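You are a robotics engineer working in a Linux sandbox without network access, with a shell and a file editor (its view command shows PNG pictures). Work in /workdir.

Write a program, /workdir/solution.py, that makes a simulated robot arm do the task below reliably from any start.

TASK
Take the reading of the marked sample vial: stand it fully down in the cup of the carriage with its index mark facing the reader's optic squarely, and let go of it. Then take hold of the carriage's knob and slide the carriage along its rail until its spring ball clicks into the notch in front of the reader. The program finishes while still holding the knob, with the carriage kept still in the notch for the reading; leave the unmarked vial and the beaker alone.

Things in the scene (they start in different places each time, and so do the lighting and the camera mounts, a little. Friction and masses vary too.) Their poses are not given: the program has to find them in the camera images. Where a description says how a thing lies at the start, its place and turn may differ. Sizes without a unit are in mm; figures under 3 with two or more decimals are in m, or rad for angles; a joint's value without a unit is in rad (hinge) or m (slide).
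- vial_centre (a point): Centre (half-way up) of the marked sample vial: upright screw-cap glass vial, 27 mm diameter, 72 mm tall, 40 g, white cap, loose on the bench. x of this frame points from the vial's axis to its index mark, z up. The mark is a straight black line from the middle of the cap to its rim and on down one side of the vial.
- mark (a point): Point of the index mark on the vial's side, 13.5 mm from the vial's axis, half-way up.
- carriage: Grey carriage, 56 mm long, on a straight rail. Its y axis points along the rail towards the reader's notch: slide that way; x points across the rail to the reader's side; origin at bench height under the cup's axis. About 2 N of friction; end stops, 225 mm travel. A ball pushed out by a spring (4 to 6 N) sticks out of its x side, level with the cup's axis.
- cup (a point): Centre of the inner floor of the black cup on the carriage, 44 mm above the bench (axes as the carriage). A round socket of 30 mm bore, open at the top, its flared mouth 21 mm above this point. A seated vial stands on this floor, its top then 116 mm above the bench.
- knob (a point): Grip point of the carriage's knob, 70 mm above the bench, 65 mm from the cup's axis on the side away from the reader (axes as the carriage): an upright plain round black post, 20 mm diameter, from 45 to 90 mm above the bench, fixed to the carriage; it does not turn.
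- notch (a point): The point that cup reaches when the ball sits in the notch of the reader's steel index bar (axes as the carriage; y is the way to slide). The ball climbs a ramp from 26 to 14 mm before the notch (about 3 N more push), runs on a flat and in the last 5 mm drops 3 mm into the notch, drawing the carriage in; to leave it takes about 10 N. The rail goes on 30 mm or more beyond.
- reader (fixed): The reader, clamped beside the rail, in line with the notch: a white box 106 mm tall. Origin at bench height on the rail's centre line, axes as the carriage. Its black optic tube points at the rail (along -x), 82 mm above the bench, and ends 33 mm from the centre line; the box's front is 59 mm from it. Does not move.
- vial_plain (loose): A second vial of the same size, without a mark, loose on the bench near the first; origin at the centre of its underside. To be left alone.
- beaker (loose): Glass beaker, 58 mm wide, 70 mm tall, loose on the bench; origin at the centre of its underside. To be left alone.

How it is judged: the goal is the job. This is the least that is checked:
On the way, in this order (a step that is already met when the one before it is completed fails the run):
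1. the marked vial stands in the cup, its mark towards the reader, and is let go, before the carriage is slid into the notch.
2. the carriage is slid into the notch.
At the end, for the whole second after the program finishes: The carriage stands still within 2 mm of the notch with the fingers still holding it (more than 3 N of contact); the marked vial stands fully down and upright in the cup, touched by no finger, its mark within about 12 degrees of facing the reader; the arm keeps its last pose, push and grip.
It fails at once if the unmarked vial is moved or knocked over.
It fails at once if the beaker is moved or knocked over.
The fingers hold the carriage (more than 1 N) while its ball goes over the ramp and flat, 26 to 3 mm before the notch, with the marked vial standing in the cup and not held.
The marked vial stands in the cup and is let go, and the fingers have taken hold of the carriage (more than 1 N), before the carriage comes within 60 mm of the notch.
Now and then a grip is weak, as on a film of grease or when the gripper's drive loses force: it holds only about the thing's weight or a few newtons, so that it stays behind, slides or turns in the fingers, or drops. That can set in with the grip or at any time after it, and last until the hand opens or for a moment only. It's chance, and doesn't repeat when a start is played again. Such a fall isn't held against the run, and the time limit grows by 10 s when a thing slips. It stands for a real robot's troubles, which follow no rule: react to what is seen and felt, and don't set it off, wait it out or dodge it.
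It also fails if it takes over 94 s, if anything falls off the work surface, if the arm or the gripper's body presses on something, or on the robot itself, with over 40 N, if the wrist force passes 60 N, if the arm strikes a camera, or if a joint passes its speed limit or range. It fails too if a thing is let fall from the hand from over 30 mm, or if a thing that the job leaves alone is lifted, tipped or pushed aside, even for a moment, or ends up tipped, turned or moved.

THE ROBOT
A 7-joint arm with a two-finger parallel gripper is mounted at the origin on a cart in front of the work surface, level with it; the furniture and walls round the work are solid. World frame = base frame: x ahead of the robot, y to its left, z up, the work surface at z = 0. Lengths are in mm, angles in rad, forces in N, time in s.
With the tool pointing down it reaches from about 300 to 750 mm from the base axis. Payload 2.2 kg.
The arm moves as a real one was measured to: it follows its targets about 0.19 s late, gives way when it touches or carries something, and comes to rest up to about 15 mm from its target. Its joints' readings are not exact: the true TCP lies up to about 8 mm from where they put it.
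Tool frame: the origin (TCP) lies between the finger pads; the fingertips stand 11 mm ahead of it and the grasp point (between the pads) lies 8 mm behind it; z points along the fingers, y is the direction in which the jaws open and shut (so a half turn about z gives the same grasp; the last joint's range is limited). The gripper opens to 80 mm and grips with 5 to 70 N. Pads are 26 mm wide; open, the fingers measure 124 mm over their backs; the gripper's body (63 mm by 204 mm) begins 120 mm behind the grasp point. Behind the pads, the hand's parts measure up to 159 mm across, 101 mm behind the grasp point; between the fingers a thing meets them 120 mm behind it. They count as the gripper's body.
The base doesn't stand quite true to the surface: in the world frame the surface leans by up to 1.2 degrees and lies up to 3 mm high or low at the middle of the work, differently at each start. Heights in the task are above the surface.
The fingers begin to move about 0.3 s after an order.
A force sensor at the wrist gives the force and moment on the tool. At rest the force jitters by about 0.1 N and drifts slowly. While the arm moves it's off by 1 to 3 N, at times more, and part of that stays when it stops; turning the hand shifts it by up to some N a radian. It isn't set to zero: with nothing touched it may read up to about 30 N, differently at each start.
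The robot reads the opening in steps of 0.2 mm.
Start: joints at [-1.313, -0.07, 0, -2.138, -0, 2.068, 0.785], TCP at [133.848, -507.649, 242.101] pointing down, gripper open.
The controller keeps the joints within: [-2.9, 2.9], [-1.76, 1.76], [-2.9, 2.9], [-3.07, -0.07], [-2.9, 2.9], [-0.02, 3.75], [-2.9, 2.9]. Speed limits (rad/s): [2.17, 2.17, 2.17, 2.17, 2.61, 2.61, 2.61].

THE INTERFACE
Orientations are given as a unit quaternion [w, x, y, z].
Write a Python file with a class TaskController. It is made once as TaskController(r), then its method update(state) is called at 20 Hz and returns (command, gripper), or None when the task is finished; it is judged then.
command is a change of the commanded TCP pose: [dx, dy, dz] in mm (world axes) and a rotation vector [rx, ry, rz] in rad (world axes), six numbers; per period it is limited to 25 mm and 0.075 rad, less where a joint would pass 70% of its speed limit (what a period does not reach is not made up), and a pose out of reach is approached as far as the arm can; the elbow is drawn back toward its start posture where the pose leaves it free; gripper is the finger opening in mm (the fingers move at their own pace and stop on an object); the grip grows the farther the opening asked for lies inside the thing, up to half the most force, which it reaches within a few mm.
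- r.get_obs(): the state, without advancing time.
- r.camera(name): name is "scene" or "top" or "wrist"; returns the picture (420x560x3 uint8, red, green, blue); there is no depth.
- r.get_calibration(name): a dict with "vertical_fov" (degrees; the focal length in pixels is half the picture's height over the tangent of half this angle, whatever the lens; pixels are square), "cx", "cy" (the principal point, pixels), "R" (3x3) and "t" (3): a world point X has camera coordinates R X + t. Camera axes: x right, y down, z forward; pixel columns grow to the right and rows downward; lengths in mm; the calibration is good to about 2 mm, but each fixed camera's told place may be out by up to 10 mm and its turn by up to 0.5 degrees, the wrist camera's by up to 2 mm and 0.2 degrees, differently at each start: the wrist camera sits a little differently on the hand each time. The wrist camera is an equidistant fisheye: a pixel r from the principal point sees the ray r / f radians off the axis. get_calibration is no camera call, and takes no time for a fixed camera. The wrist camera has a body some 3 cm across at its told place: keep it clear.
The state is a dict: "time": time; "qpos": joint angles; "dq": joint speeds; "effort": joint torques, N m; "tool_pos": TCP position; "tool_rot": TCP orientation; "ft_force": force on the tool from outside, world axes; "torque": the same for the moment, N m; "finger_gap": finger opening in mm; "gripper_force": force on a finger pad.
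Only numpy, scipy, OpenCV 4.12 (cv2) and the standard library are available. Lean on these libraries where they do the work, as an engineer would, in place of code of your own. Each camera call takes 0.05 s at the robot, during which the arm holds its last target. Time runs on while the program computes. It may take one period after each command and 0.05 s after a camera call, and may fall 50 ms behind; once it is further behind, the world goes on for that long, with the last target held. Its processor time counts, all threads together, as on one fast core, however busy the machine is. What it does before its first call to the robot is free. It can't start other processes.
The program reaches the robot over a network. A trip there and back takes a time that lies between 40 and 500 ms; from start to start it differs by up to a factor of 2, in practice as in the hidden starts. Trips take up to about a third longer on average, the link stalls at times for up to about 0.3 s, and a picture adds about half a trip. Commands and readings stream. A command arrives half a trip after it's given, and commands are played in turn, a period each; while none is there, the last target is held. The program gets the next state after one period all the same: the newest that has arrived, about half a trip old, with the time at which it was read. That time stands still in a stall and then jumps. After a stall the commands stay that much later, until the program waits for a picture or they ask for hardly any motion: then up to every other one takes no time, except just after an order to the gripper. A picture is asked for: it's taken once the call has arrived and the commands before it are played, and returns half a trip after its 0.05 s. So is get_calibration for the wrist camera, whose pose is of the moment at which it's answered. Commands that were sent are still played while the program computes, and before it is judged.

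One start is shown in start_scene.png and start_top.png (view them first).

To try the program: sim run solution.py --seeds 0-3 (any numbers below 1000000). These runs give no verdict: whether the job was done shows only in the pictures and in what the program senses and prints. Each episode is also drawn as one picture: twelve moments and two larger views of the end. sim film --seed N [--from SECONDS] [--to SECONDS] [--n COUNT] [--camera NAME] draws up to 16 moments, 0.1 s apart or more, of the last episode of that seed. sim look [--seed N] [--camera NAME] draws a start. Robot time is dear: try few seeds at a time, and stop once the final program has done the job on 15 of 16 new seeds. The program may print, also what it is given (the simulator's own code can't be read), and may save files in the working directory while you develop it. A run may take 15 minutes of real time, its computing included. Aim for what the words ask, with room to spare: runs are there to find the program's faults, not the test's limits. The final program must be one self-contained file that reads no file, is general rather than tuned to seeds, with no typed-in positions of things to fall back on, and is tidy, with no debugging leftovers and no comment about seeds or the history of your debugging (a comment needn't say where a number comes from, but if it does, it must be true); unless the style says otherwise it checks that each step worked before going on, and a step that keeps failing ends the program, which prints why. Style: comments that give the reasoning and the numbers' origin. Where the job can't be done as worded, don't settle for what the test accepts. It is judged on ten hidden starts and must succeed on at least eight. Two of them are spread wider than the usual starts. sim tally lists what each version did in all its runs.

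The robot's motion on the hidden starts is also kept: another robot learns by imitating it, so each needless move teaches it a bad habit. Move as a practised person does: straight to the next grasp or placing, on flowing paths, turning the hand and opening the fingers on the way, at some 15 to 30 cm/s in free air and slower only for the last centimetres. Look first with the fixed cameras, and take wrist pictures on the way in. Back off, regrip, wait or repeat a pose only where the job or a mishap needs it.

View /workdir/start_scene.png

View /workdir/start_top.png

```bash
cd /workdir; ls -la; sim --help; sim run --help; sim look --help; sim film --help; nproc; python3 -c "import sys; print(sys.version)"; python3 -m pip list 2>/dev/null
```

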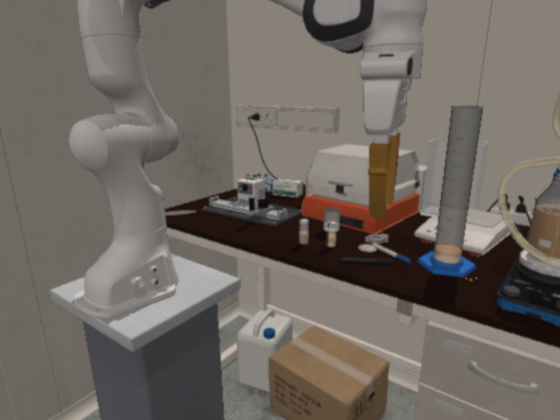

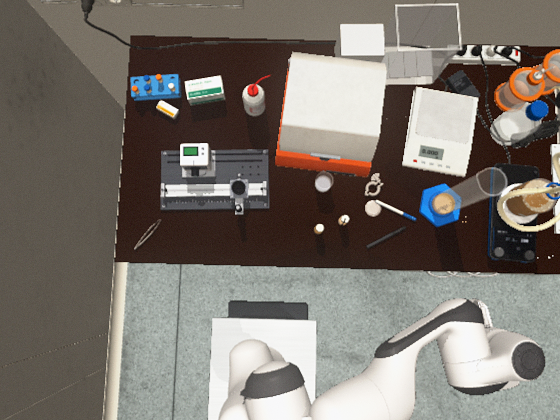

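```text
total 660
drwxr-xr-x  3 agent agent   4096 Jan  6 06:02 .
drwxr-xr-x 23 root  root    4096 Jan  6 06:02 ..
drwxr-xr-x  2 agent agent   4096 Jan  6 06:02 pics
-rw-r--r--  1 agent agent 248035 Jan  1  1970 start_scene.png
-rw-r--r--  1 agent agent 411698 Jan  1  1970 start_top.png
usage: sim [-h] {run,look,film,tally} ...

positional arguments:
  {run,look,film,tally}

options:
  -h, --help            show this help message and exit
usage: sim run [-h] [--seeds SEEDS] [--film] program

positional arguments:
  program

options:
  -h, --help     show this help message and exit
  --seeds SEEDS
  --film
usage: sim look [-h] [--seed SEED] [--camera CAMERA]

options:
  -h, --help       show this help message and exit
  --seed SEED
  --camera CAMERA
usage: sim film [-h] [--seed SEED] [--from START] [--to STOP] [--n N]
                [--camera CAMERA]

options:
  -h, --help       show this help message and exit
  --seed SEED
  --from START
  --to STOP
  --n N
  --camera CAMERA
4
3.13.15 (main, Aug  5 2026, 12:25:43) [GCC 15.3.0]
```

```bash
cd /workdir; for s in 0 1 2 3 4 5; do sim look --seed $s --camera top; done; sim look --seed 0; sim look --seed 0 --camera wrist; ls -la pics; python3 -c "import cv2,scipy,numpy; print(cv2.__version__,scipy.__version__,numpy.__version__)"; python3 -c "import matplotlib"; sim tally
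```

```text
picture: /workdir/pics/look_1.png
picture: /workdir/pics/look_2.png
picture: /workdir/pics/look_3.png
picture: /workdir/pics/look_4.png
picture: /workdir/pics/look_5.png
picture: /workdir/pics/look_6.png
picture: /workdir/pics/look_7.png
picture: /workdir/pics/look_8.png
total 3084
drwxr-xr-x 2 agent agent   4096 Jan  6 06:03 .
drwxr-xr-x 3 agent agent   4096 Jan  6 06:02 ..
-rw-r--r-- 1 agent agent 414583 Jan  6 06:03 look_1.png
-rw-r--r-- 1 agent agent 422161 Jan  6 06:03 look_2.png
-rw-r--r-- 1 agent agent 420625 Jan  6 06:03 look_3.png
-rw-r--r-- 1 agent agent 416840 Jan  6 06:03 look_4.png
-rw-r--r-- 1 agent agent 421831 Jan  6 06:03 look_5.png
-rw-r--r-- 1 agent agent 421182 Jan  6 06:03 look_6.png
-rw-r--r-- 1 agent agent 237504 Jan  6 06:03 look_7.png
-rw-r--r-- 1 agent agent 383973 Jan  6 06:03 look_8.png
4.12.0 1.16.1 2.3.5
no runs yet
Traceback (most recent call last):
  File "<string>", line 1, in <module>
    import matplotlib
ModuleNotFoundError: No module named 'matplotlib'
```

```bash
cd /workdir; mkdir -p dev; cat > dev/m.py <<'E'
import cv2,numpy as np
ims=[cv2.imread(f'pics/look_{i}.png') for i in range(1,7)]
print(ims[0].shape)
cv2.imwrite('dev/m.png',np.vstack([np.hstack(ims[:3]),np.hstack(ims[3:])]))
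E
python3 dev/m.py
```

View /workdir/dev/m.png

View /workdir/pics/look_8.png

```text
(420, 560, 3)
```

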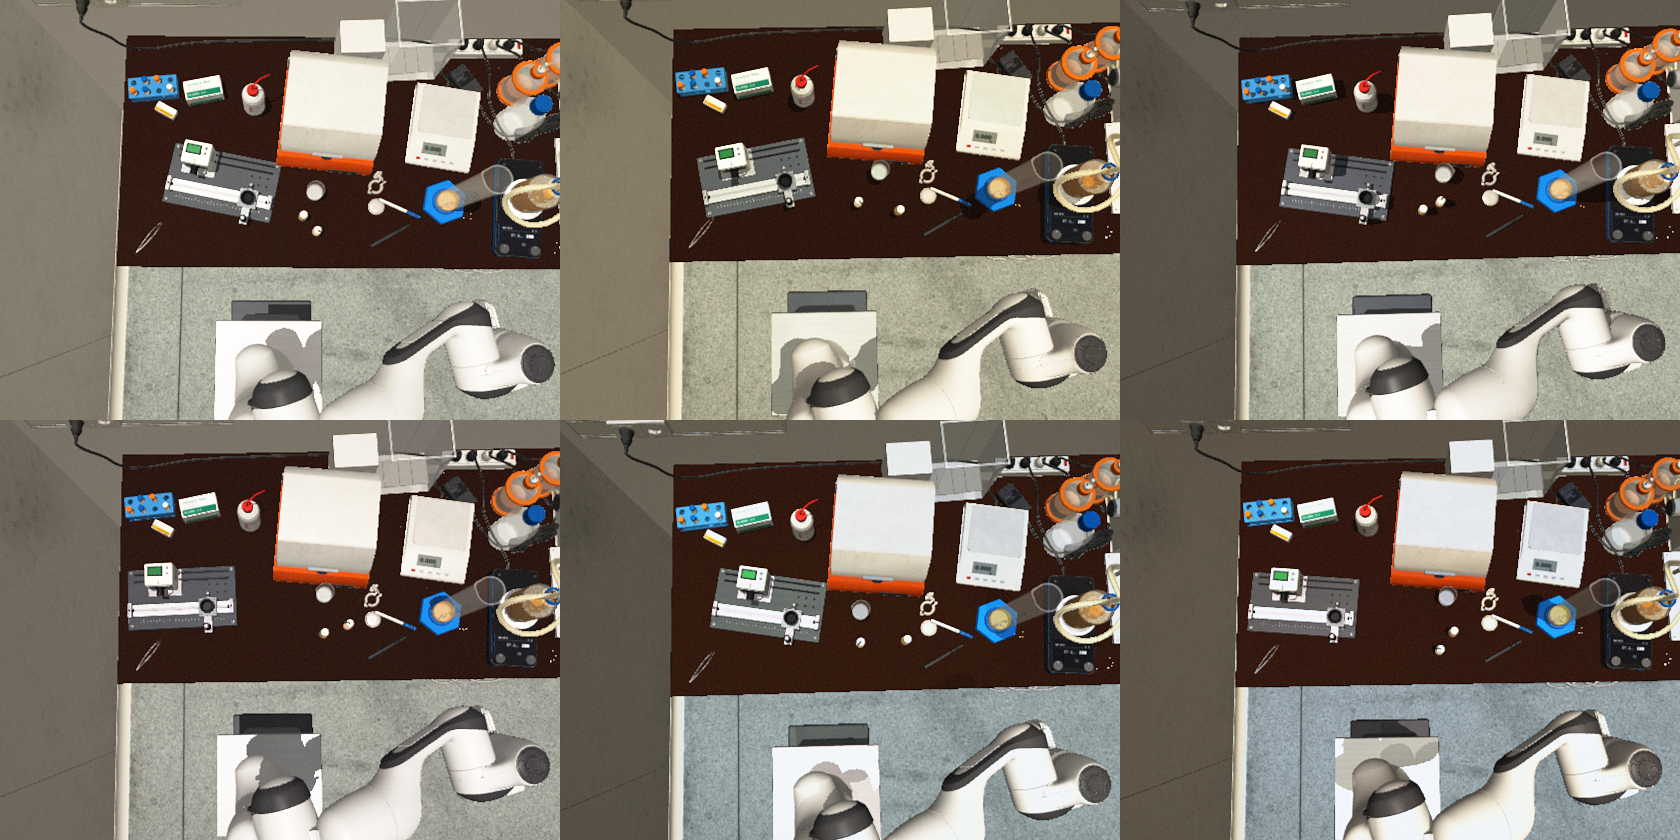

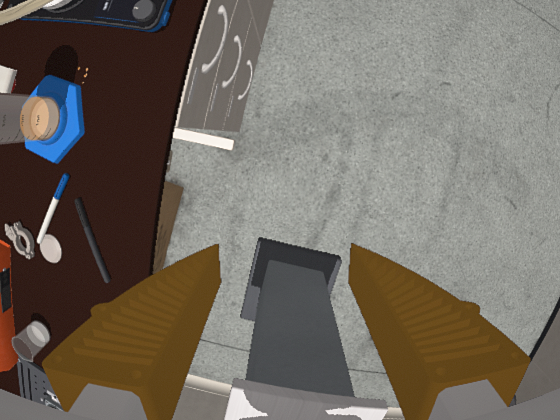

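```bash
cd /workdir; cat > dev/probe0.py <<'E'
import numpy as np, cv2, pickle, time
np.set_printoptions(precision=4,suppress=True,linewidth=150)
class TaskController:
    def __init__(s,r):
        s.r=r; s.n=0
        print(r.get_obs())
        d={}
        for c in ['top','scene','wrist']:
            cal=r.get_calibration(c); im=r.camera(c); d[c]=(cal,im)
            print(c,cal, -np.array(cal['R']).T@np.array(cal['t']), r.get_obs()['time'])
        d['obs']=r.get_obs()
        pickle.dump(d,open('/workdir/dev/p0_%d.pkl'%int(time.time()*10),'wb'))
    def update(s,st):
        s.n+=1
        print(st['time'],st['tool_pos'],st['ft_force'])
        if s.n>5: return None
        return np.zeros(6),80
E
time sim run dev/probe0.py --seeds 0; ls dev
```

```text
seed 0: ran (2.48 s)
  peaks (forces smoothed over 0.04 s; joint_speed as a share of its limit): {'wrist_N': 0.06, 'joint_speed': 0.0}
  printed:
    {'time': 0.0, 'qpos': array([-1.3129, -0.0692,  0.    , -2.1375, -0.    ,  2.0679,  0.785 ]), 'dq': array([-0.0015, -0.0006, -0.0012,  0.0001,  0.0007,  0.0025,  0.0002]), 'effort': array([ -0.0898, -27.6447,  -0.1452,  22.7572,   0.5684,   2.4377,   0.015 ]), 'tool_pos': array([ 133.9354, -507.7894,  241.8654]), 'tool_rot': array([-0.0001,  0.7922, -0.6103, -0.0001]), 'ft_force': array([  5.0268,   9.7478, -16.3331]), 'torque': array([ 0.3308, -0.005 ,  0.0964]), 'gripper_force': 0.0, 'finger_gap': 80.454}
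    top {'vertical_fov': 44.22448070635755, 'cx': 276.8131598949405, 'cy': 203.86132108940126, 'R': array([[-0.0002, -1.    , -0.0096],
           [-0.9918,  0.0014, -0.1275],
           [ 0.1275,  0.0095, -0.9918]]), 't': array([ -22.4455,  506.8352, 1547.8635])} [ 305.36    -37.9263 1599.5574] 0.1833
    scene {'vertical_fov': 56.629240097217085, 'cx': 285.3712853986561, 'cy': 212.26242154370738, 'R': array([[ 0.5899, -0.8063, -0.0437],
           [-0.2451, -0.1273, -0.9611],
           [ 0.7694,  0.5776, -0.2727]]), 't': array([-324.9519,  181.6058,  944.7253])} [-490.6648 -784.6109  417.9882] 0.4333
    wrist {'vertical_fov': 65.70646984690485, 'cx': 280.6064887419074, 'cy': 218.3779112843358, 'R': array([[-0.9667, -0.2561,  0.0004],
           [-0.2472,  0.9337,  0.2589],
           [-0.0666,  0.2502, -0.9659]]), 't': array([  1.2265, 472.1079, 557.8075])} [ 155.0715 -580.068   416.5459] 0.8
    0.8 [ 133.933  -507.7901  241.8623] [  4.9014   9.8259 -16.1805]
    0.8417 [ 133.9371 -507.7919  241.8669] [  5.0362   9.7412 -16.4063]
    0.9 [ 133.9312 -507.7902  241.8643] [  4.9944   9.7901 -16.2498]
    0.9417 [ 133.9343 -507.7962  241.8684] [  4.9366   9.603  -16.2975]
    0.9917 [ 133.9348 -507.7956  241.8695] [  5.0287   9.7902 -16.2996]
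    1.05 [ 133.9324 -507.7911  241.8633] [  4.9336   9.6939 -16.3643]
seed 0 drawn, picture: /workdir/pics/film_1_0.png
1 run
m.png
m.py
p0_17992154437.pkl
probe0.py

real	0m11.914s
user	0m0.044s
sys	0m0.020s
```

```bash
cd /workdir; cat > dev/a.py <<'E'
import numpy as np, cv2, pickle, glob
from scipy.spatial.transform import Rotation as Ro
np.set_printoptions(precision=4,suppress=True,linewidth=150)
d=pickle.load(open(glob.glob('dev/p0_*')[0],'rb'))
o=d['obs']; Rt=Ro.from_quat(o['tool_rot'],scalar_first=True).as_matrix()
c=d['wrist'][0]; C=-c['R'].T@c['t']
print(Rt); print('cam in tool',Rt.T@(C-o['tool_pos'])); print(Rt.T@c['R'].T)
c,im=d['top']; f=210/np.tan(np.radians(c['vertical_fov']/2)); print(f, 210/np.tan(np.radians(d['wrist'][0]['vertical_fov']/2)))
xs=np.arange(750,250,-0.6); ys=np.arange(450,-550,-0.6)
Y,X=np.meshgrid(ys,xs); P=np.stack([X,Y,0*X+30],-1)@c['R'].T+c['t']
o=cv2.remap(im,(f*P[...,0]/P[...,2]+c['cx']).astype('f4'),(f*P[...,1]/P[...,2]+c['cy']).astype('f4'),cv2.INTER_CUBIC)[...,::-1].copy()
for x in range(300,750,100): cv2.putText(o,str(x),(0,int((750-x)/.6)),0,.5,(0,255,0)); cv2.line(o,(0,int((750-x)/.6)),(20,int((750-x)/.6)),(0,255,0))
for y in range(-500,450,100): cv2.putText(o,str(y),(int((450-y)/.6),825),0,.5,(0,0,255))
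cv2.imwrite('dev/m.png',o)
cv2.imwrite('dev/m2.png',cv2.resize(d['scene'][1][90:300,180:490,::-1],None,fx=5,fy=5,interpolation=cv2.INTER_CUBIC))
E
python3 dev/a.py
```

View /workdir/dev/m.png

View /workdir/dev/m2.png

```text
[[ 0.255  -0.9669 -0.0001]
 [-0.9669 -0.255   0.0004]
 [-0.0004  0.     -1.    ]]
cam in tool [  75.2137   -2.0061 -174.7117]
[[ 0.0011 -0.966  -0.2586]
 [ 1.      0.0009  0.0006]
 [-0.0004 -0.2586  0.966 ]]
516.8508473261218 325.19226210127806
```

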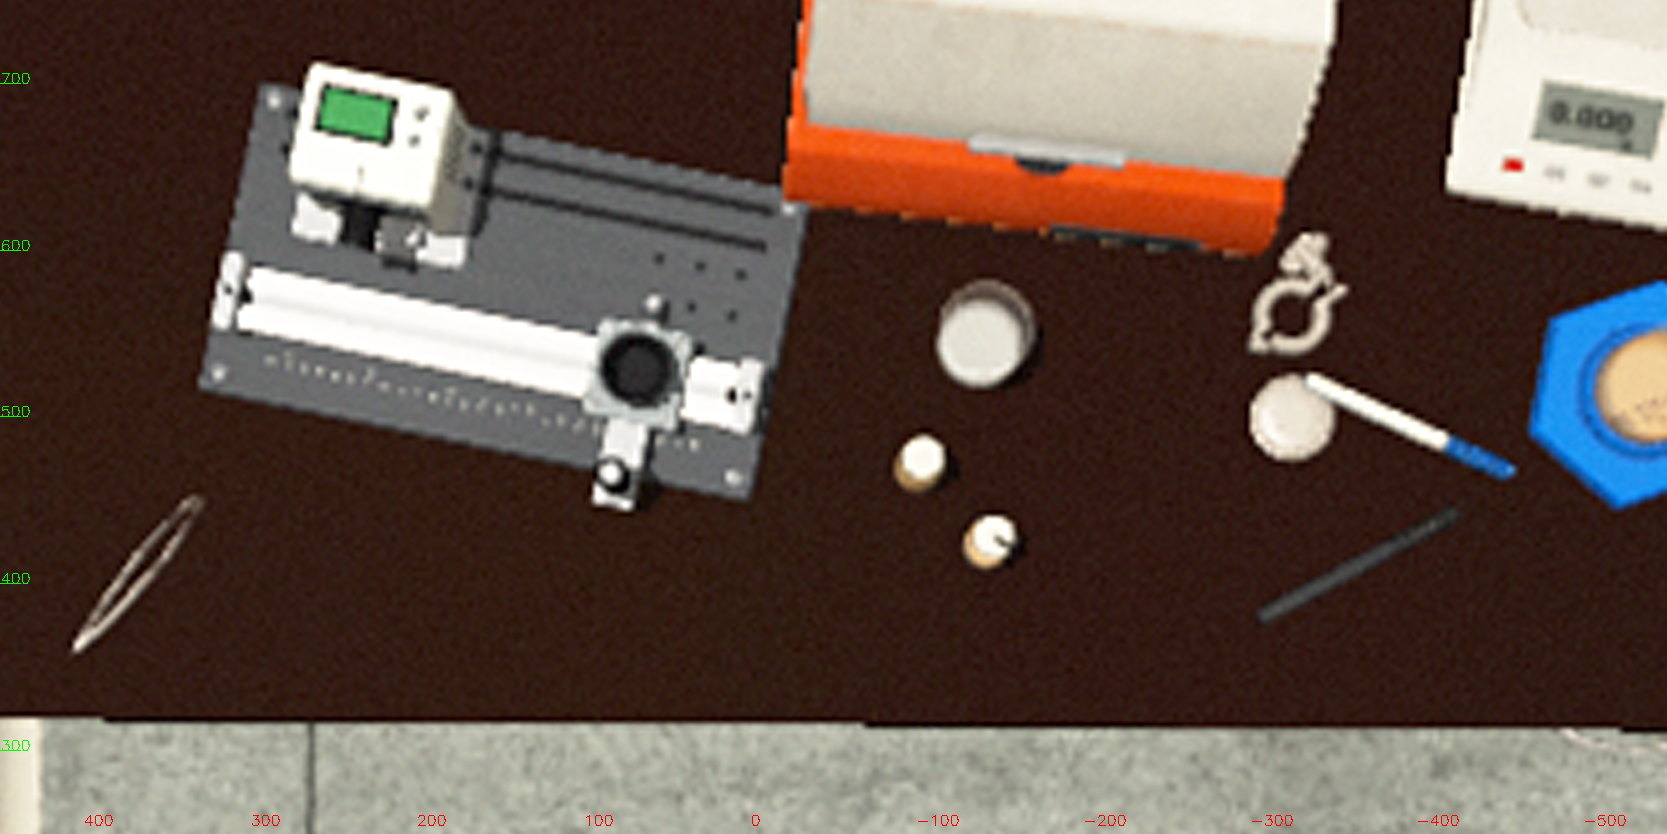

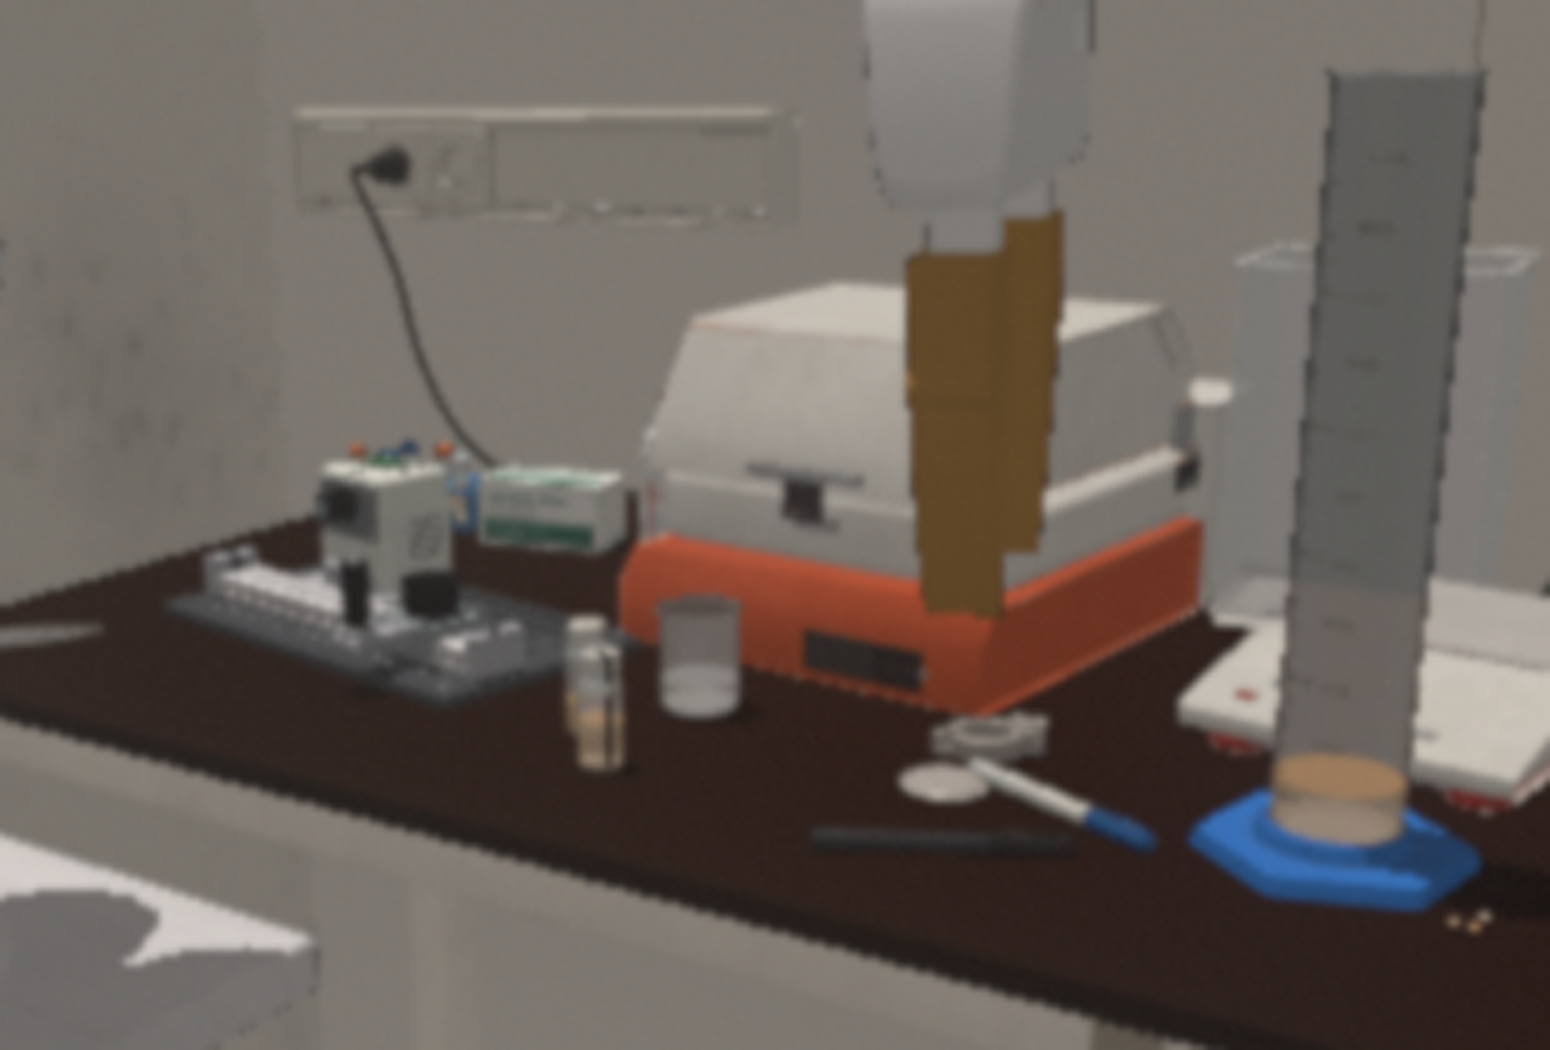

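```bash
cd /workdir; cat > dev/probe1.py <<'E'
import numpy as np, cv2, pickle, time
from scipy.spatial.transform import Rotation as Ro
np.set_printoptions(precision=2,suppress=True,linewidth=150)
def down(y): return Ro.from_euler('z',y)*Ro.from_euler('x',np.pi)
class TaskController:
    def __init__(s,r):
        s.r=r; s.st=r.get_obs(); s.p=s.st['tool_pos'].copy()
        R=Ro.from_quat(s.st['tool_rot'],scalar_first=True).as_matrix(); s.yaw=np.arctan2(R[1,0],R[0,0])
        s.g=80; s.log=[]; s.pics=[]; s.gen=s.run()
    def pic(s,c='wrist'):
        t0=s.st['time']; im=s.r.camera(c); o=s.r.get_obs(); cal=s.r.get_calibration(c); o2=s.r.get_obs()
        s.pics.append(dict(c=c,im=im,o=o,cal=cal,o2=o2)); print('pic',len(s.pics)-1,t0,o['time'],o2['time'],o['tool_pos'],o['tool_pos']-s.p)
    def mv(s,p,yaw,T,w=0.8):
        p0=s.p.copy(); y0=s.yaw; n=int(T*20); p=np.array(p,float)
        for i in range(1,n+1):
            u=i/n; u=u**3*(10-15*u+6*u*u); q=p0+(p-p0)*u; y=y0+(yaw-y0)*u
            c=np.r_[q-s.p,0,0,y-s.yaw]; s.p=q; s.yaw=y
            yield c
        for i in range(int(w*20)): yield np.zeros(6)
    def run(s):
        s.pic('top')
        yield from s.mv([422,-142,170],0,3); s.pic()
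        yield from s.mv([422,-142,110],0,1); s.pic()
        for d in [1,2,3,4,3,2,1,0,-2]:
            yield from s.mv([422+d,-142+d,110],0,.1,.5)
        yield from s.mv([422,-142,110],1.57,2); s.pic()
        yield from s.mv([422,-142,110],3.0,2); s.pic()
        yield from s.mv([523,68,170],1.57,2); s.pic()
        yield from s.mv([523,68,170],0,2); s.pic()
        yield from s.mv([523,68,125],0,1); s.pic()
        yield from s.mv([458,83,125],0,1); s.pic()
        yield from s.mv([458,83,125],-1.57,2); s.pic()
        s.g=27
        yield from s.mv([500,200,150],0,2); s.pic()
        s.g=0
        yield from s.mv([500,200,150],0,.1,1.2); s.pic()
        pickle.dump(dict(log=s.log,pics=s.pics),open('/workdir/dev/p1.pkl','wb'))
    def update(s,st):
        s.st=st; s.log.append((st,s.p.copy(),s.yaw,s.g))
        try: return next(s.gen),s.g
        except StopIteration: return None
E
time sim run dev/probe1.py --seeds 0
cat > dev/m.py <<'E'
import cv2,numpy as np,pickle
d=pickle.load(open('dev/p1.pkl','rb'))
ims=[p['im'][...,::-1] for p in d['pics']]
cv2.imwrite('dev/m.png',np.vstack([np.hstack(ims[i:i+3]) for i in range(0,12,3)]))
E
python3 dev/m.py
```

View /workdir/dev/m.png

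```text
seed 0: ran (38.76 s)
  peaks (forces smoothed over 0.04 s; joint_speed as a share of its limit): {'wrist_N': 0.64, 'joint_speed': 0.67}
  printed:
    pic 0 0.0 0.1833 0.1833 [ 133.94 -507.79  241.86] [ 0.  0. -0.]
    pic 1 3.975 4.225 4.35 [ 416.56 -137.14  168.98] [-5.44  4.86 -1.02]
    pic 2 6.1583 6.3917 6.5333 [ 421.75 -138.41  110.24] [-0.25  3.59  0.24]
    pic 3 14.7333 14.975 15.1083 [ 422.39 -137.79  110.59] [0.39 4.21 0.59]
    pic 4 17.9083 18.1417 18.2833 [ 422.49 -137.36  110.52] [0.49 4.64 0.52]
    pic 5 21.0833 21.3167 21.45 [522.    68.96 167.49] [-1.    0.96 -2.51]
    pic 6 24.25 24.5083 24.6333 [521.23  68.59 167.22] [-1.77  0.59 -2.78]
    pic 7 26.425 26.675 26.8083 [521.53  68.81 124.67] [-1.47  0.81 -0.33]
    pic 8 28.6083 29.0667 29.2 [460.66  82.56 120.88] [ 2.66 -0.44 -4.12]
    pic 9 32.0 32.4167 32.55 [459.61  84.58 120.36] [ 1.61  1.58 -4.64]
    pic 10 35.35 35.5833 35.725 [496.84 201.9  147.44] [-3.16  1.9  -2.56]
    pic 11 37.0167 37.2583 37.4 [497.   201.53 147.41] [-3.    1.53 -2.59]
seed 0 drawn, picture: /workdir/pics/film_2_0.png
1 run

real	0m43.695s
user	0m0.039s
sys	0m0.013s
```

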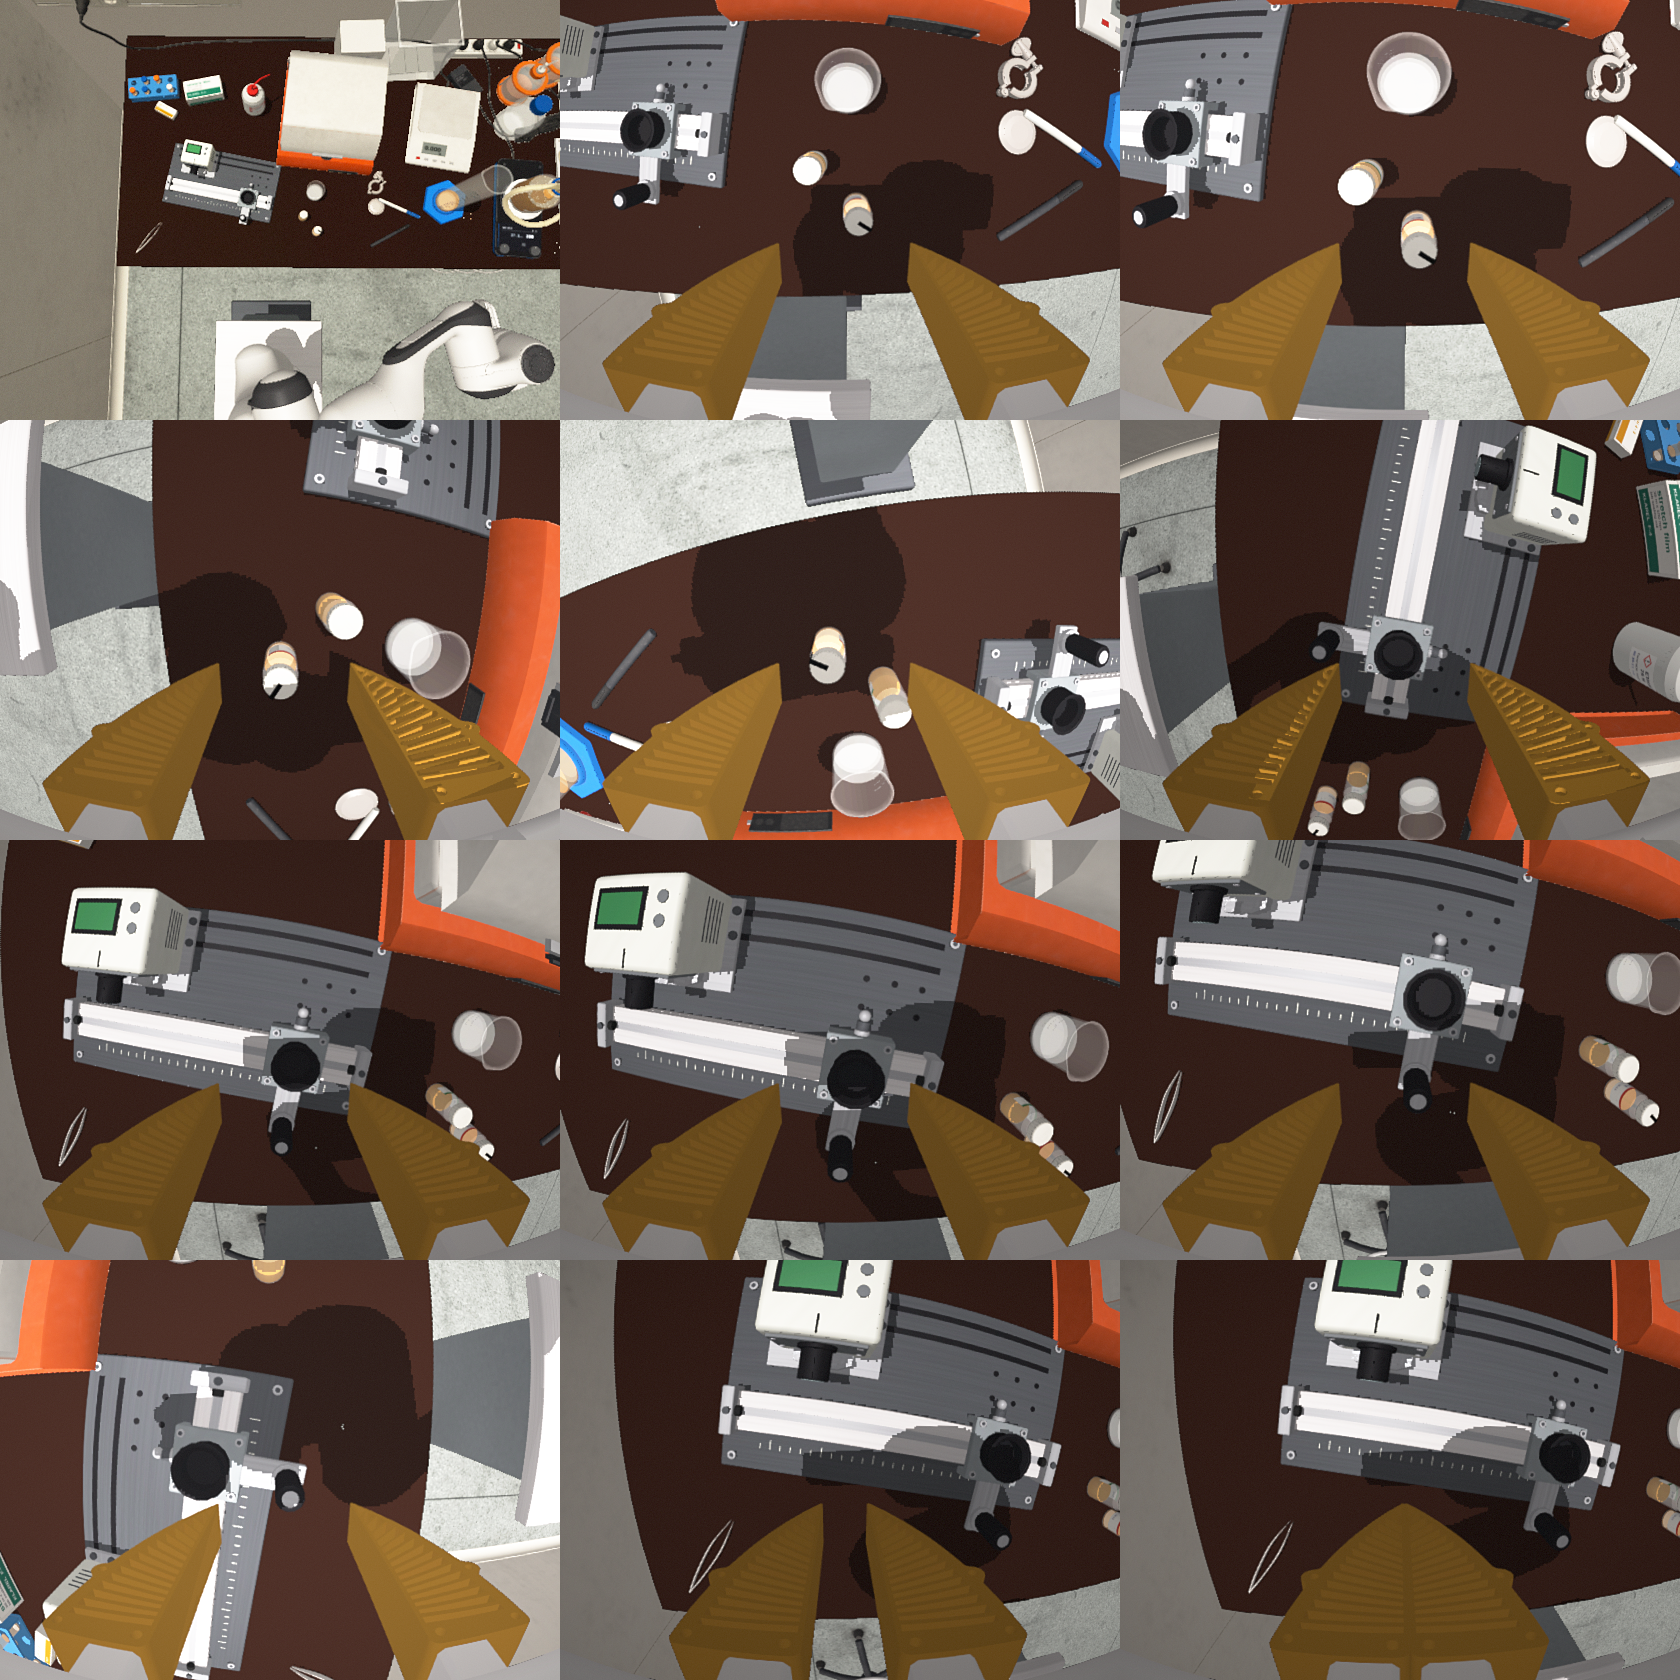

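```bash
cd /workdir; cat > dev/m.py <<'E'
import cv2,numpy as np,pickle
from scipy.spatial.transform import Rotation as Ro
np.set_printoptions(precision=2,suppress=True,linewidth=170)
d=pickle.load(open('dev/p1.pkl','rb'))
ims=[p['im'][...,::-1] for p in d['pics']]
def z(i,x,y,h=55):
    a=ims[i][y-h:y+h,x-h:x+h]; a=(255*(a/255.)**.6).astype('u1')
    return cv2.resize(a,(550,550),interpolation=cv2.INTER_CUBIC)
cv2.imwrite('dev/m.png',np.vstack([np.hstack([z(2,275,215),z(3,310,225),z(4,295,255)]),np.hstack([z(2,50,160,48),z(7,295,260,85),z(8,305,185,90)]),np.hstack([z(5,250,235,75),z(9,230,215,80),z(10,255,75,75)])]))
for p in d['pics'][1:]:
    o=p['o2']; Rt=Ro.from_quat(o['tool_rot'],scalar_first=True).as_matrix(); c=p['cal']; C=-c['R'].T@c['t']
    print(Rt.T@(C-o['tool_pos']), Ro.from_matrix(Rt.T@c['R'].T).as_rotvec(degrees=True), 'tilt',np.degrees(Rt[:2,2]),'yaw',np.degrees(np.arctan2(Rt[1,0],Rt[0,0])),o['ft_force'],o['finger_gap'],o['qpos'])
for st,p,y,g in d['log'][0:290:3]:
    print('%.2f'%st['time'],p,st['tool_pos']-p,st['ft_force'])
E
python3 dev/m.py
```

View /workdir/dev/m.png

```text
[  75.21   -2.   -174.71] [-11.78 -11.74  89.38] tilt [-0.37  0.67] yaw -0.8904189941263523 [ -0.54   7.04 -16.46] 79.97699999999999 [-0.53 -0.23  0.21 -2.51  0.07  2.27  0.42]
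[  75.21   -2.   -174.71] [-11.78 -11.74  89.38] tilt [-0.42  1.21] yaw 0.19489264746284043 [ -0.54   7.02 -16.25] 79.97699999999999 [-0.44 -0.1   0.12 -2.55  0.04  2.43  0.42]
[  75.21   -2.   -174.71] [-11.78 -11.74  89.38] tilt [-0.41  1.02] yaw 88.65870202956089 [  1.76   0.39 -16.59] 79.97699999999999 [-0.27 -0.1  -0.05 -2.55  0.02  2.44 -1.1 ]
[  75.21   -2.01 -174.71] [-11.78 -11.74  89.38] tilt [-0.41  1.05] yaw 170.6617965559991 [  8.33   1.82 -16.66] 79.97699999999999 [-0.25 -0.1  -0.07 -2.55  0.01  2.44 -2.52]
[  75.21   -2.   -174.71] [-11.78 -11.74  89.38] tilt [0.73 0.71] yaw 90.57466669550291 [  2.09   0.34 -16.42] 79.97699999999999 [-0.02  0.01  0.14 -2.25  0.01  2.27 -0.68]
[  75.21   -2.01 -174.71] [-11.78 -11.74  89.38] tilt [0.58 0.65] yaw 0.6414736563070175 [ -0.58   7.01 -16.5 ] 79.97699999999999 [ 0.08  0.01  0.05 -2.25  0.01  2.27  0.89]
[  75.21   -2.   -174.71] [-11.78 -11.74  89.38] tilt [-0.99  0.56] yaw 0.5522461958856666 [ -0.66   6.97 -16.02] 79.97699999999999 [ 0.1   0.1   0.03 -2.26  0.01  2.34  0.89]
[  75.21   -2.   -174.71] [-11.78 -11.74  89.38] tilt [-1.34  0.17] yaw 0.6069722171464517 [ -0.33   6.93 -16.08] 79.97699999999999 [ 0.14 -0.05  0.03 -2.45  0.01  2.38  0.94]
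[  75.22   -2.   -174.71] [-11.78 -11.74  89.38] tilt [-1.41  0.11] yaw -89.20561998295173 [  6.25   9.47 -16.21] 79.97699999999999 [ 0.13 -0.05  0.05 -2.45  0.01  2.38  2.51]
[  75.21   -2.   -174.71] [-11.78 -11.74  89.38] tilt [0.27 0.94] yaw -1.2193792882477024 [ -0.24   7.17 -16.24] 27.029999999999998 [ 0.3   0.07  0.08 -2.23  0.01  2.31  1.18]
[  75.21   -2.01 -174.71] [-11.78 -11.74  89.38] tilt [0.31 0.85] yaw -1.181416503425372 [ -0.35   7.16 -16.18] 0.477 [ 0.33  0.07  0.05 -2.23  0.01  2.31  1.18]
0.00 [ 133.94 -507.79  241.87] [0. 0. 0.] [  5.03   9.75 -16.33]
0.33 [ 134.27 -507.37  241.78] [-0.33 -0.42  0.08] [  4.98   9.89 -16.38]
0.47 [ 136.4  -504.66  241.25] [-2.47 -3.13  0.61] [  5.03   9.66 -16.46]
0.63 [ 141.6  -498.06  239.95] [-7.48 -9.69  1.91] [  4.77   9.9  -16.51]
0.78 [ 150.62 -486.6   237.7 ] [-14.34 -20.1    3.65] [  3.97   9.7  -16.15]
0.93 [ 163.75 -469.92  234.43] [-21.52 -32.35   3.99] [  4.41   9.18 -17.21]
1.07 [ 180.91 -448.14  230.15] [-29.62 -45.14   4.1 ] [  4.27  10.42 -16.1 ]
1.23 [ 201.68 -421.77  224.96] [-37.17 -56.33   5.59] [  4.48   9.68 -16.35]
1.38 [ 225.38 -391.67  219.05] [-43.61 -66.21   7.87] [  3.5   11.15 -17.5 ]
1.52 [ 251.14 -358.96  212.63] [-48.83 -73.61   9.74] [  2.42  10.55 -15.76]
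1.68 [ 277.97 -324.89  205.93] [-51.89 -77.8   10.86] [  2.57   8.66 -16.36]
1.82 [ 304.79 -290.83  199.24] [-52.33 -78.29  11.37] [  2.29   9.82 -16.05]
1.98 [ 330.56 -258.12  192.81] [-49.57 -73.6   11.01] [  1.67   8.72 -15.96]
2.12 [ 354.26 -228.02  186.9 ] [-48.34 -70.13  10.87] [  0.17   9.6  -15.68]
2.28 [ 375.02 -201.65  181.72] [-42.85 -60.69   9.55] [  2.07  10.32 -15.54]
2.42 [ 392.18 -179.86  177.44] [-39.36 -53.08   9.42] [  0.7    8.86 -17.58]
2.58 [ 405.32 -163.19  174.16] [-34.13 -42.48  10.14] [ -0.52   8.19 -15.85]
2.73 [ 414.33 -151.73  171.91] [-28.03 -31.37   8.8 ] [  0.93   9.04 -17.88]
2.88 [ 419.53 -145.13  170.62] [-22.33 -20.12   4.93] [  0.17   7.09 -16.48]
3.03 [ 421.67 -142.42  170.08] [-16.29  -9.62   1.29] [  0.1    6.84 -15.37]
3.18 [ 422. -142.  170.] [-10.78  -2.27  -0.38] [ -0.43   7.   -16.81]
3.33 [ 422. -142.  170.] [-7.49  1.7  -1.08] [ -0.26   7.09 -16.68]
3.48 [ 422. -142.  170.] [-6.51  2.6  -1.25] [ -0.6    7.2  -16.42]
3.63 [ 422. -142.  170.] [-6.28  2.7  -1.23] [ -0.97   7.04 -16.73]
3.78 [ 422. -142.  170.] [-6.09  3.18 -1.16] [ -0.69   6.9  -16.25]
3.92 [ 422. -142.  170.] [-5.86  3.79 -1.09] [ -0.75   7.17 -16.51]
4.46 [ 422.   -142.    169.49] [-5.33  5.15 -0.57] [ -0.52   7.17 -16.49]
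4.60 [ 422.   -142.    163.79] [-5.34  5.14  5.1 ] [ -0.49   7.24 -16.48]
4.76 [ 422.   -142.    150.95] [-4.93  5.28 17.66] [ -0.74   6.97 -16.24]
4.91 [ 422.   -142.    134.41] [-3.17  4.93 31.38] [ -0.16   7.03 -15.87]
5.05 [ 422.   -142.    119.78] [-0.76  4.09 37.56] [ -0.4    6.75 -15.95]
5.20 [ 422.  -142.   111.6] [-0.19  3.54 29.91] [ -0.35   5.81 -16.97]
5.35 [ 422. -142.  110.] [-0.72  3.49 14.96] [ -0.41   7.18 -16.02]
5.51 [ 422. -142.  110.] [-0.89  3.59  3.56] [ -0.86   6.52 -16.4 ]
5.65 [ 422. -142.  110.] [-0.59  3.6   0.16] [ -0.76   7.15 -16.32]
5.81 [ 422. -142.  110.] [-0.34  3.64  0.07] [ -0.38   7.21 -16.32]
5.96 [ 422. -142.  110.] [-0.26  3.7   0.13] [ -0.54   7.21 -16.39]
6.10 [ 422. -142.  110.] [-0.25  3.66  0.17] [ -0.47   7.26 -16.19]
6.62 [ 423. -141.  110.] [-1.22  2.64  0.25] [ -0.63   7.11 -16.32]
6.78 [ 423. -141.  110.] [-1.22  2.65  0.25] [ -0.61   7.09 -16.28]
6.93 [ 423. -141.  110.] [-0.97  3.25  0.28] [ -0.53   7.23 -16.02]
7.08 [ 423. -141.  110.] [-0.78  3.73  0.31] [ -0.46   7.13 -16.35]
7.22 [ 424. -140.  110.] [-1.78  2.73  0.33] [ -0.61   7.18 -16.29]
7.38 [ 424. -140.  110.] [-1.79  2.65  0.35] [ -0.37   7.03 -16.39]
7.53 [ 424. -140.  110.] [-1.49  3.31  0.39] [ -0.42   7.26 -16.4 ]
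7.67 [ 424. -140.  110.] [-1.28  3.88  0.41] [ -0.54   7.19 -16.37]
7.83 [ 425. -139.  110.] [-2.28  2.89  0.42] [ -0.41   7.22 -16.47]
7.97 [ 425. -139.  110.] [-2.31  2.77  0.44] [ -0.53   7.03 -16.44]
8.12 [ 425. -139.  110.] [-2.03  3.38  0.47] [ -0.57   7.2  -16.26]
8.28 [ 425. -139.  110.] [-1.79  4.02  0.49] [ -0.45   7.14 -16.35]
8.43 [ 426. -138.  110.] [-2.79  3.02  0.5 ] [ -0.46   7.03 -16.25]
8.57 [ 426. -138.  110.] [-2.82  2.9   0.51] [ -0.52   6.95 -16.31]
8.73 [ 426. -138.  110.] [-2.52  3.57  0.54] [ -0.22   7.13 -16.06]
8.88 [ 426. -138.  110.] [-2.31  4.14  0.55] [ -0.53   7.03 -16.47]
9.03 [ 425. -139.  110.] [-1.3   5.15  0.56] [ -0.46   7.02 -16.18]
9.18 [ 425. -139.  110.] [-1.35  4.99  0.57] [ -0.54   7.05 -16.24]
9.32 [ 425. -139.  110.] [-1.57  4.29  0.58] [ -0.42   7.12 -16.21]
9.47 [ 425. -139.  110.] [-1.74  3.75  0.58] [ -0.47   7.04 -16.15]
9.62 [ 424. -140.  110.] [-0.74  4.77  0.59] [ -0.32   7.12 -16.12]
9.78 [ 424. -140.  110.] [-0.7   4.84  0.59] [ -0.53   7.06 -16.2 ]
9.93 [ 424. -140.  110.] [-0.92  4.18  0.6 ] [ -0.42   7.1  -16.41]
10.08 [ 424. -140.  110.] [-1.11  3.6   0.6 ] [ -0.52   7.09 -16.25]
10.22 [ 423. -141.  110.] [-0.1   4.61  0.61] [ -0.67   7.14 -16.13]
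10.38 [ 423. -141.  110.] [-0.08  4.68  0.61] [ -0.62   7.06 -16.18]
10.53 [ 423. -141.  110.] [-0.3   3.98  0.62] [ -0.41   7.   -16.09]
10.68 [ 423. -141.  110.] [-0.48  3.46  0.62] [ -0.5    7.   -15.99]
10.82 [ 422. -142.  110.] [0.52 4.45 0.62] [ -0.53   6.89 -16.22]
10.98 [ 422. -142.  110.] [0.55 4.53 0.62] [ -0.36   7.16 -16.18]
11.12 [ 422. -142.  110.] [0.33 3.87 0.62] [ -0.69   6.88 -16.24]
11.28 [ 422. -142.  110.] [0.15 3.3  0.63] [ -0.81   7.04 -16.32]
11.43 [ 420. -144.  110.] [2.14 5.3  0.62] [ -0.58   6.92 -16.44]
11.57 [ 420. -144.  110.] [2.17 5.36 0.62] [ -0.6    7.18 -16.3 ]
11.72 [ 420. -144.  110.] [1.74 4.07 0.63] [ -0.46   6.76 -15.9 ]
11.88 [ 420. -144.  110.] [1.41 3.08 0.63] [ -0.61   6.93 -16.46]
12.03 [ 420. -144.  110.] [1.39 3.03 0.63] [ -0.35   7.   -16.4 ]
12.18 [ 420.03 -143.97  110.  ] [1.38 3.06 0.63] [ -0.36   7.05 -16.38]
12.33 [ 420.12 -143.88  110.  ] [1.3  2.98 0.63] [ -0.3    7.25 -16.21]
12.48 [ 420.26 -143.74  110.  ] [1.23 3.12 0.62] [ -0.75   7.54 -16.05]
12.63 [ 420.47 -143.53  110.  ] [1.19 3.43 0.63] [ -1.09   7.23 -15.83]
12.78 [ 420.72 -143.28  110.  ] [0.97 3.26 0.63] [ -0.85   6.57 -16.85]
12.93 [ 421. -143.  110.] [0.72 3.06 0.64] [ -0.76   5.04 -16.55]
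13.08 [ 421.28 -142.72  110.  ] [0.53 3.06 0.63] [  0.32   4.57 -15.92]
13.22 [ 421.53 -142.47  110.  ] [0.39 3.17 0.63] [ -1.05   3.24 -16.4 ]
13.38 [ 421.74 -142.26  110.  ] [0.31 3.37 0.62] [ -0.4    3.28 -16.94]
13.53 [ 421.88 -142.12  110.  ] [0.28 3.6  0.61] [ -0.48   2.47 -16.99]
13.68 [ 421.97 -142.03  110.  ] [0.3  3.85 0.6 ] [  1.35   1.16 -16.4 ]
13.83 [ 422. -142.  110.] [0.35 4.07 0.59] [  0.47   0.05 -16.49]
13.98 [ 422. -142.  110.] [0.39 4.22 0.58] [  0.94   0.47 -15.45]
14.12 [ 422. -142.  110.] [0.39 4.22 0.59] [  1.56   0.58 -16.41]
14.28 [ 422. -142.  110.] [0.39 4.21 0.59] [  1.7    0.31 -16.41]
14.43 [ 422. -142.  110.] [0.39 4.21 0.59] [  1.68   0.37 -16.59]
14.58 [ 422. -142.  110.] [0.39 4.21 0.59] [  1.74   0.45 -16.59]
14.73 [ 422. -142.  110.] [0.39 4.21 0.59] [  1.74   0.33 -16.44]
15.26 [ 422. -142.  110.] [0.39 4.21 0.59] [  1.62   0.33 -16.49]
15.40 [ 422. -142.  110.] [0.39 4.21 0.58] [  1.64   0.32 -16.43]
15.55 [ 422. -142.  110.] [0.39 4.21 0.59] [  1.63  -0.09 -16.69]
15.70 [ 422. -142.  110.] [0.39 4.21 0.59] [  2.09   0.27 -16.45]
```

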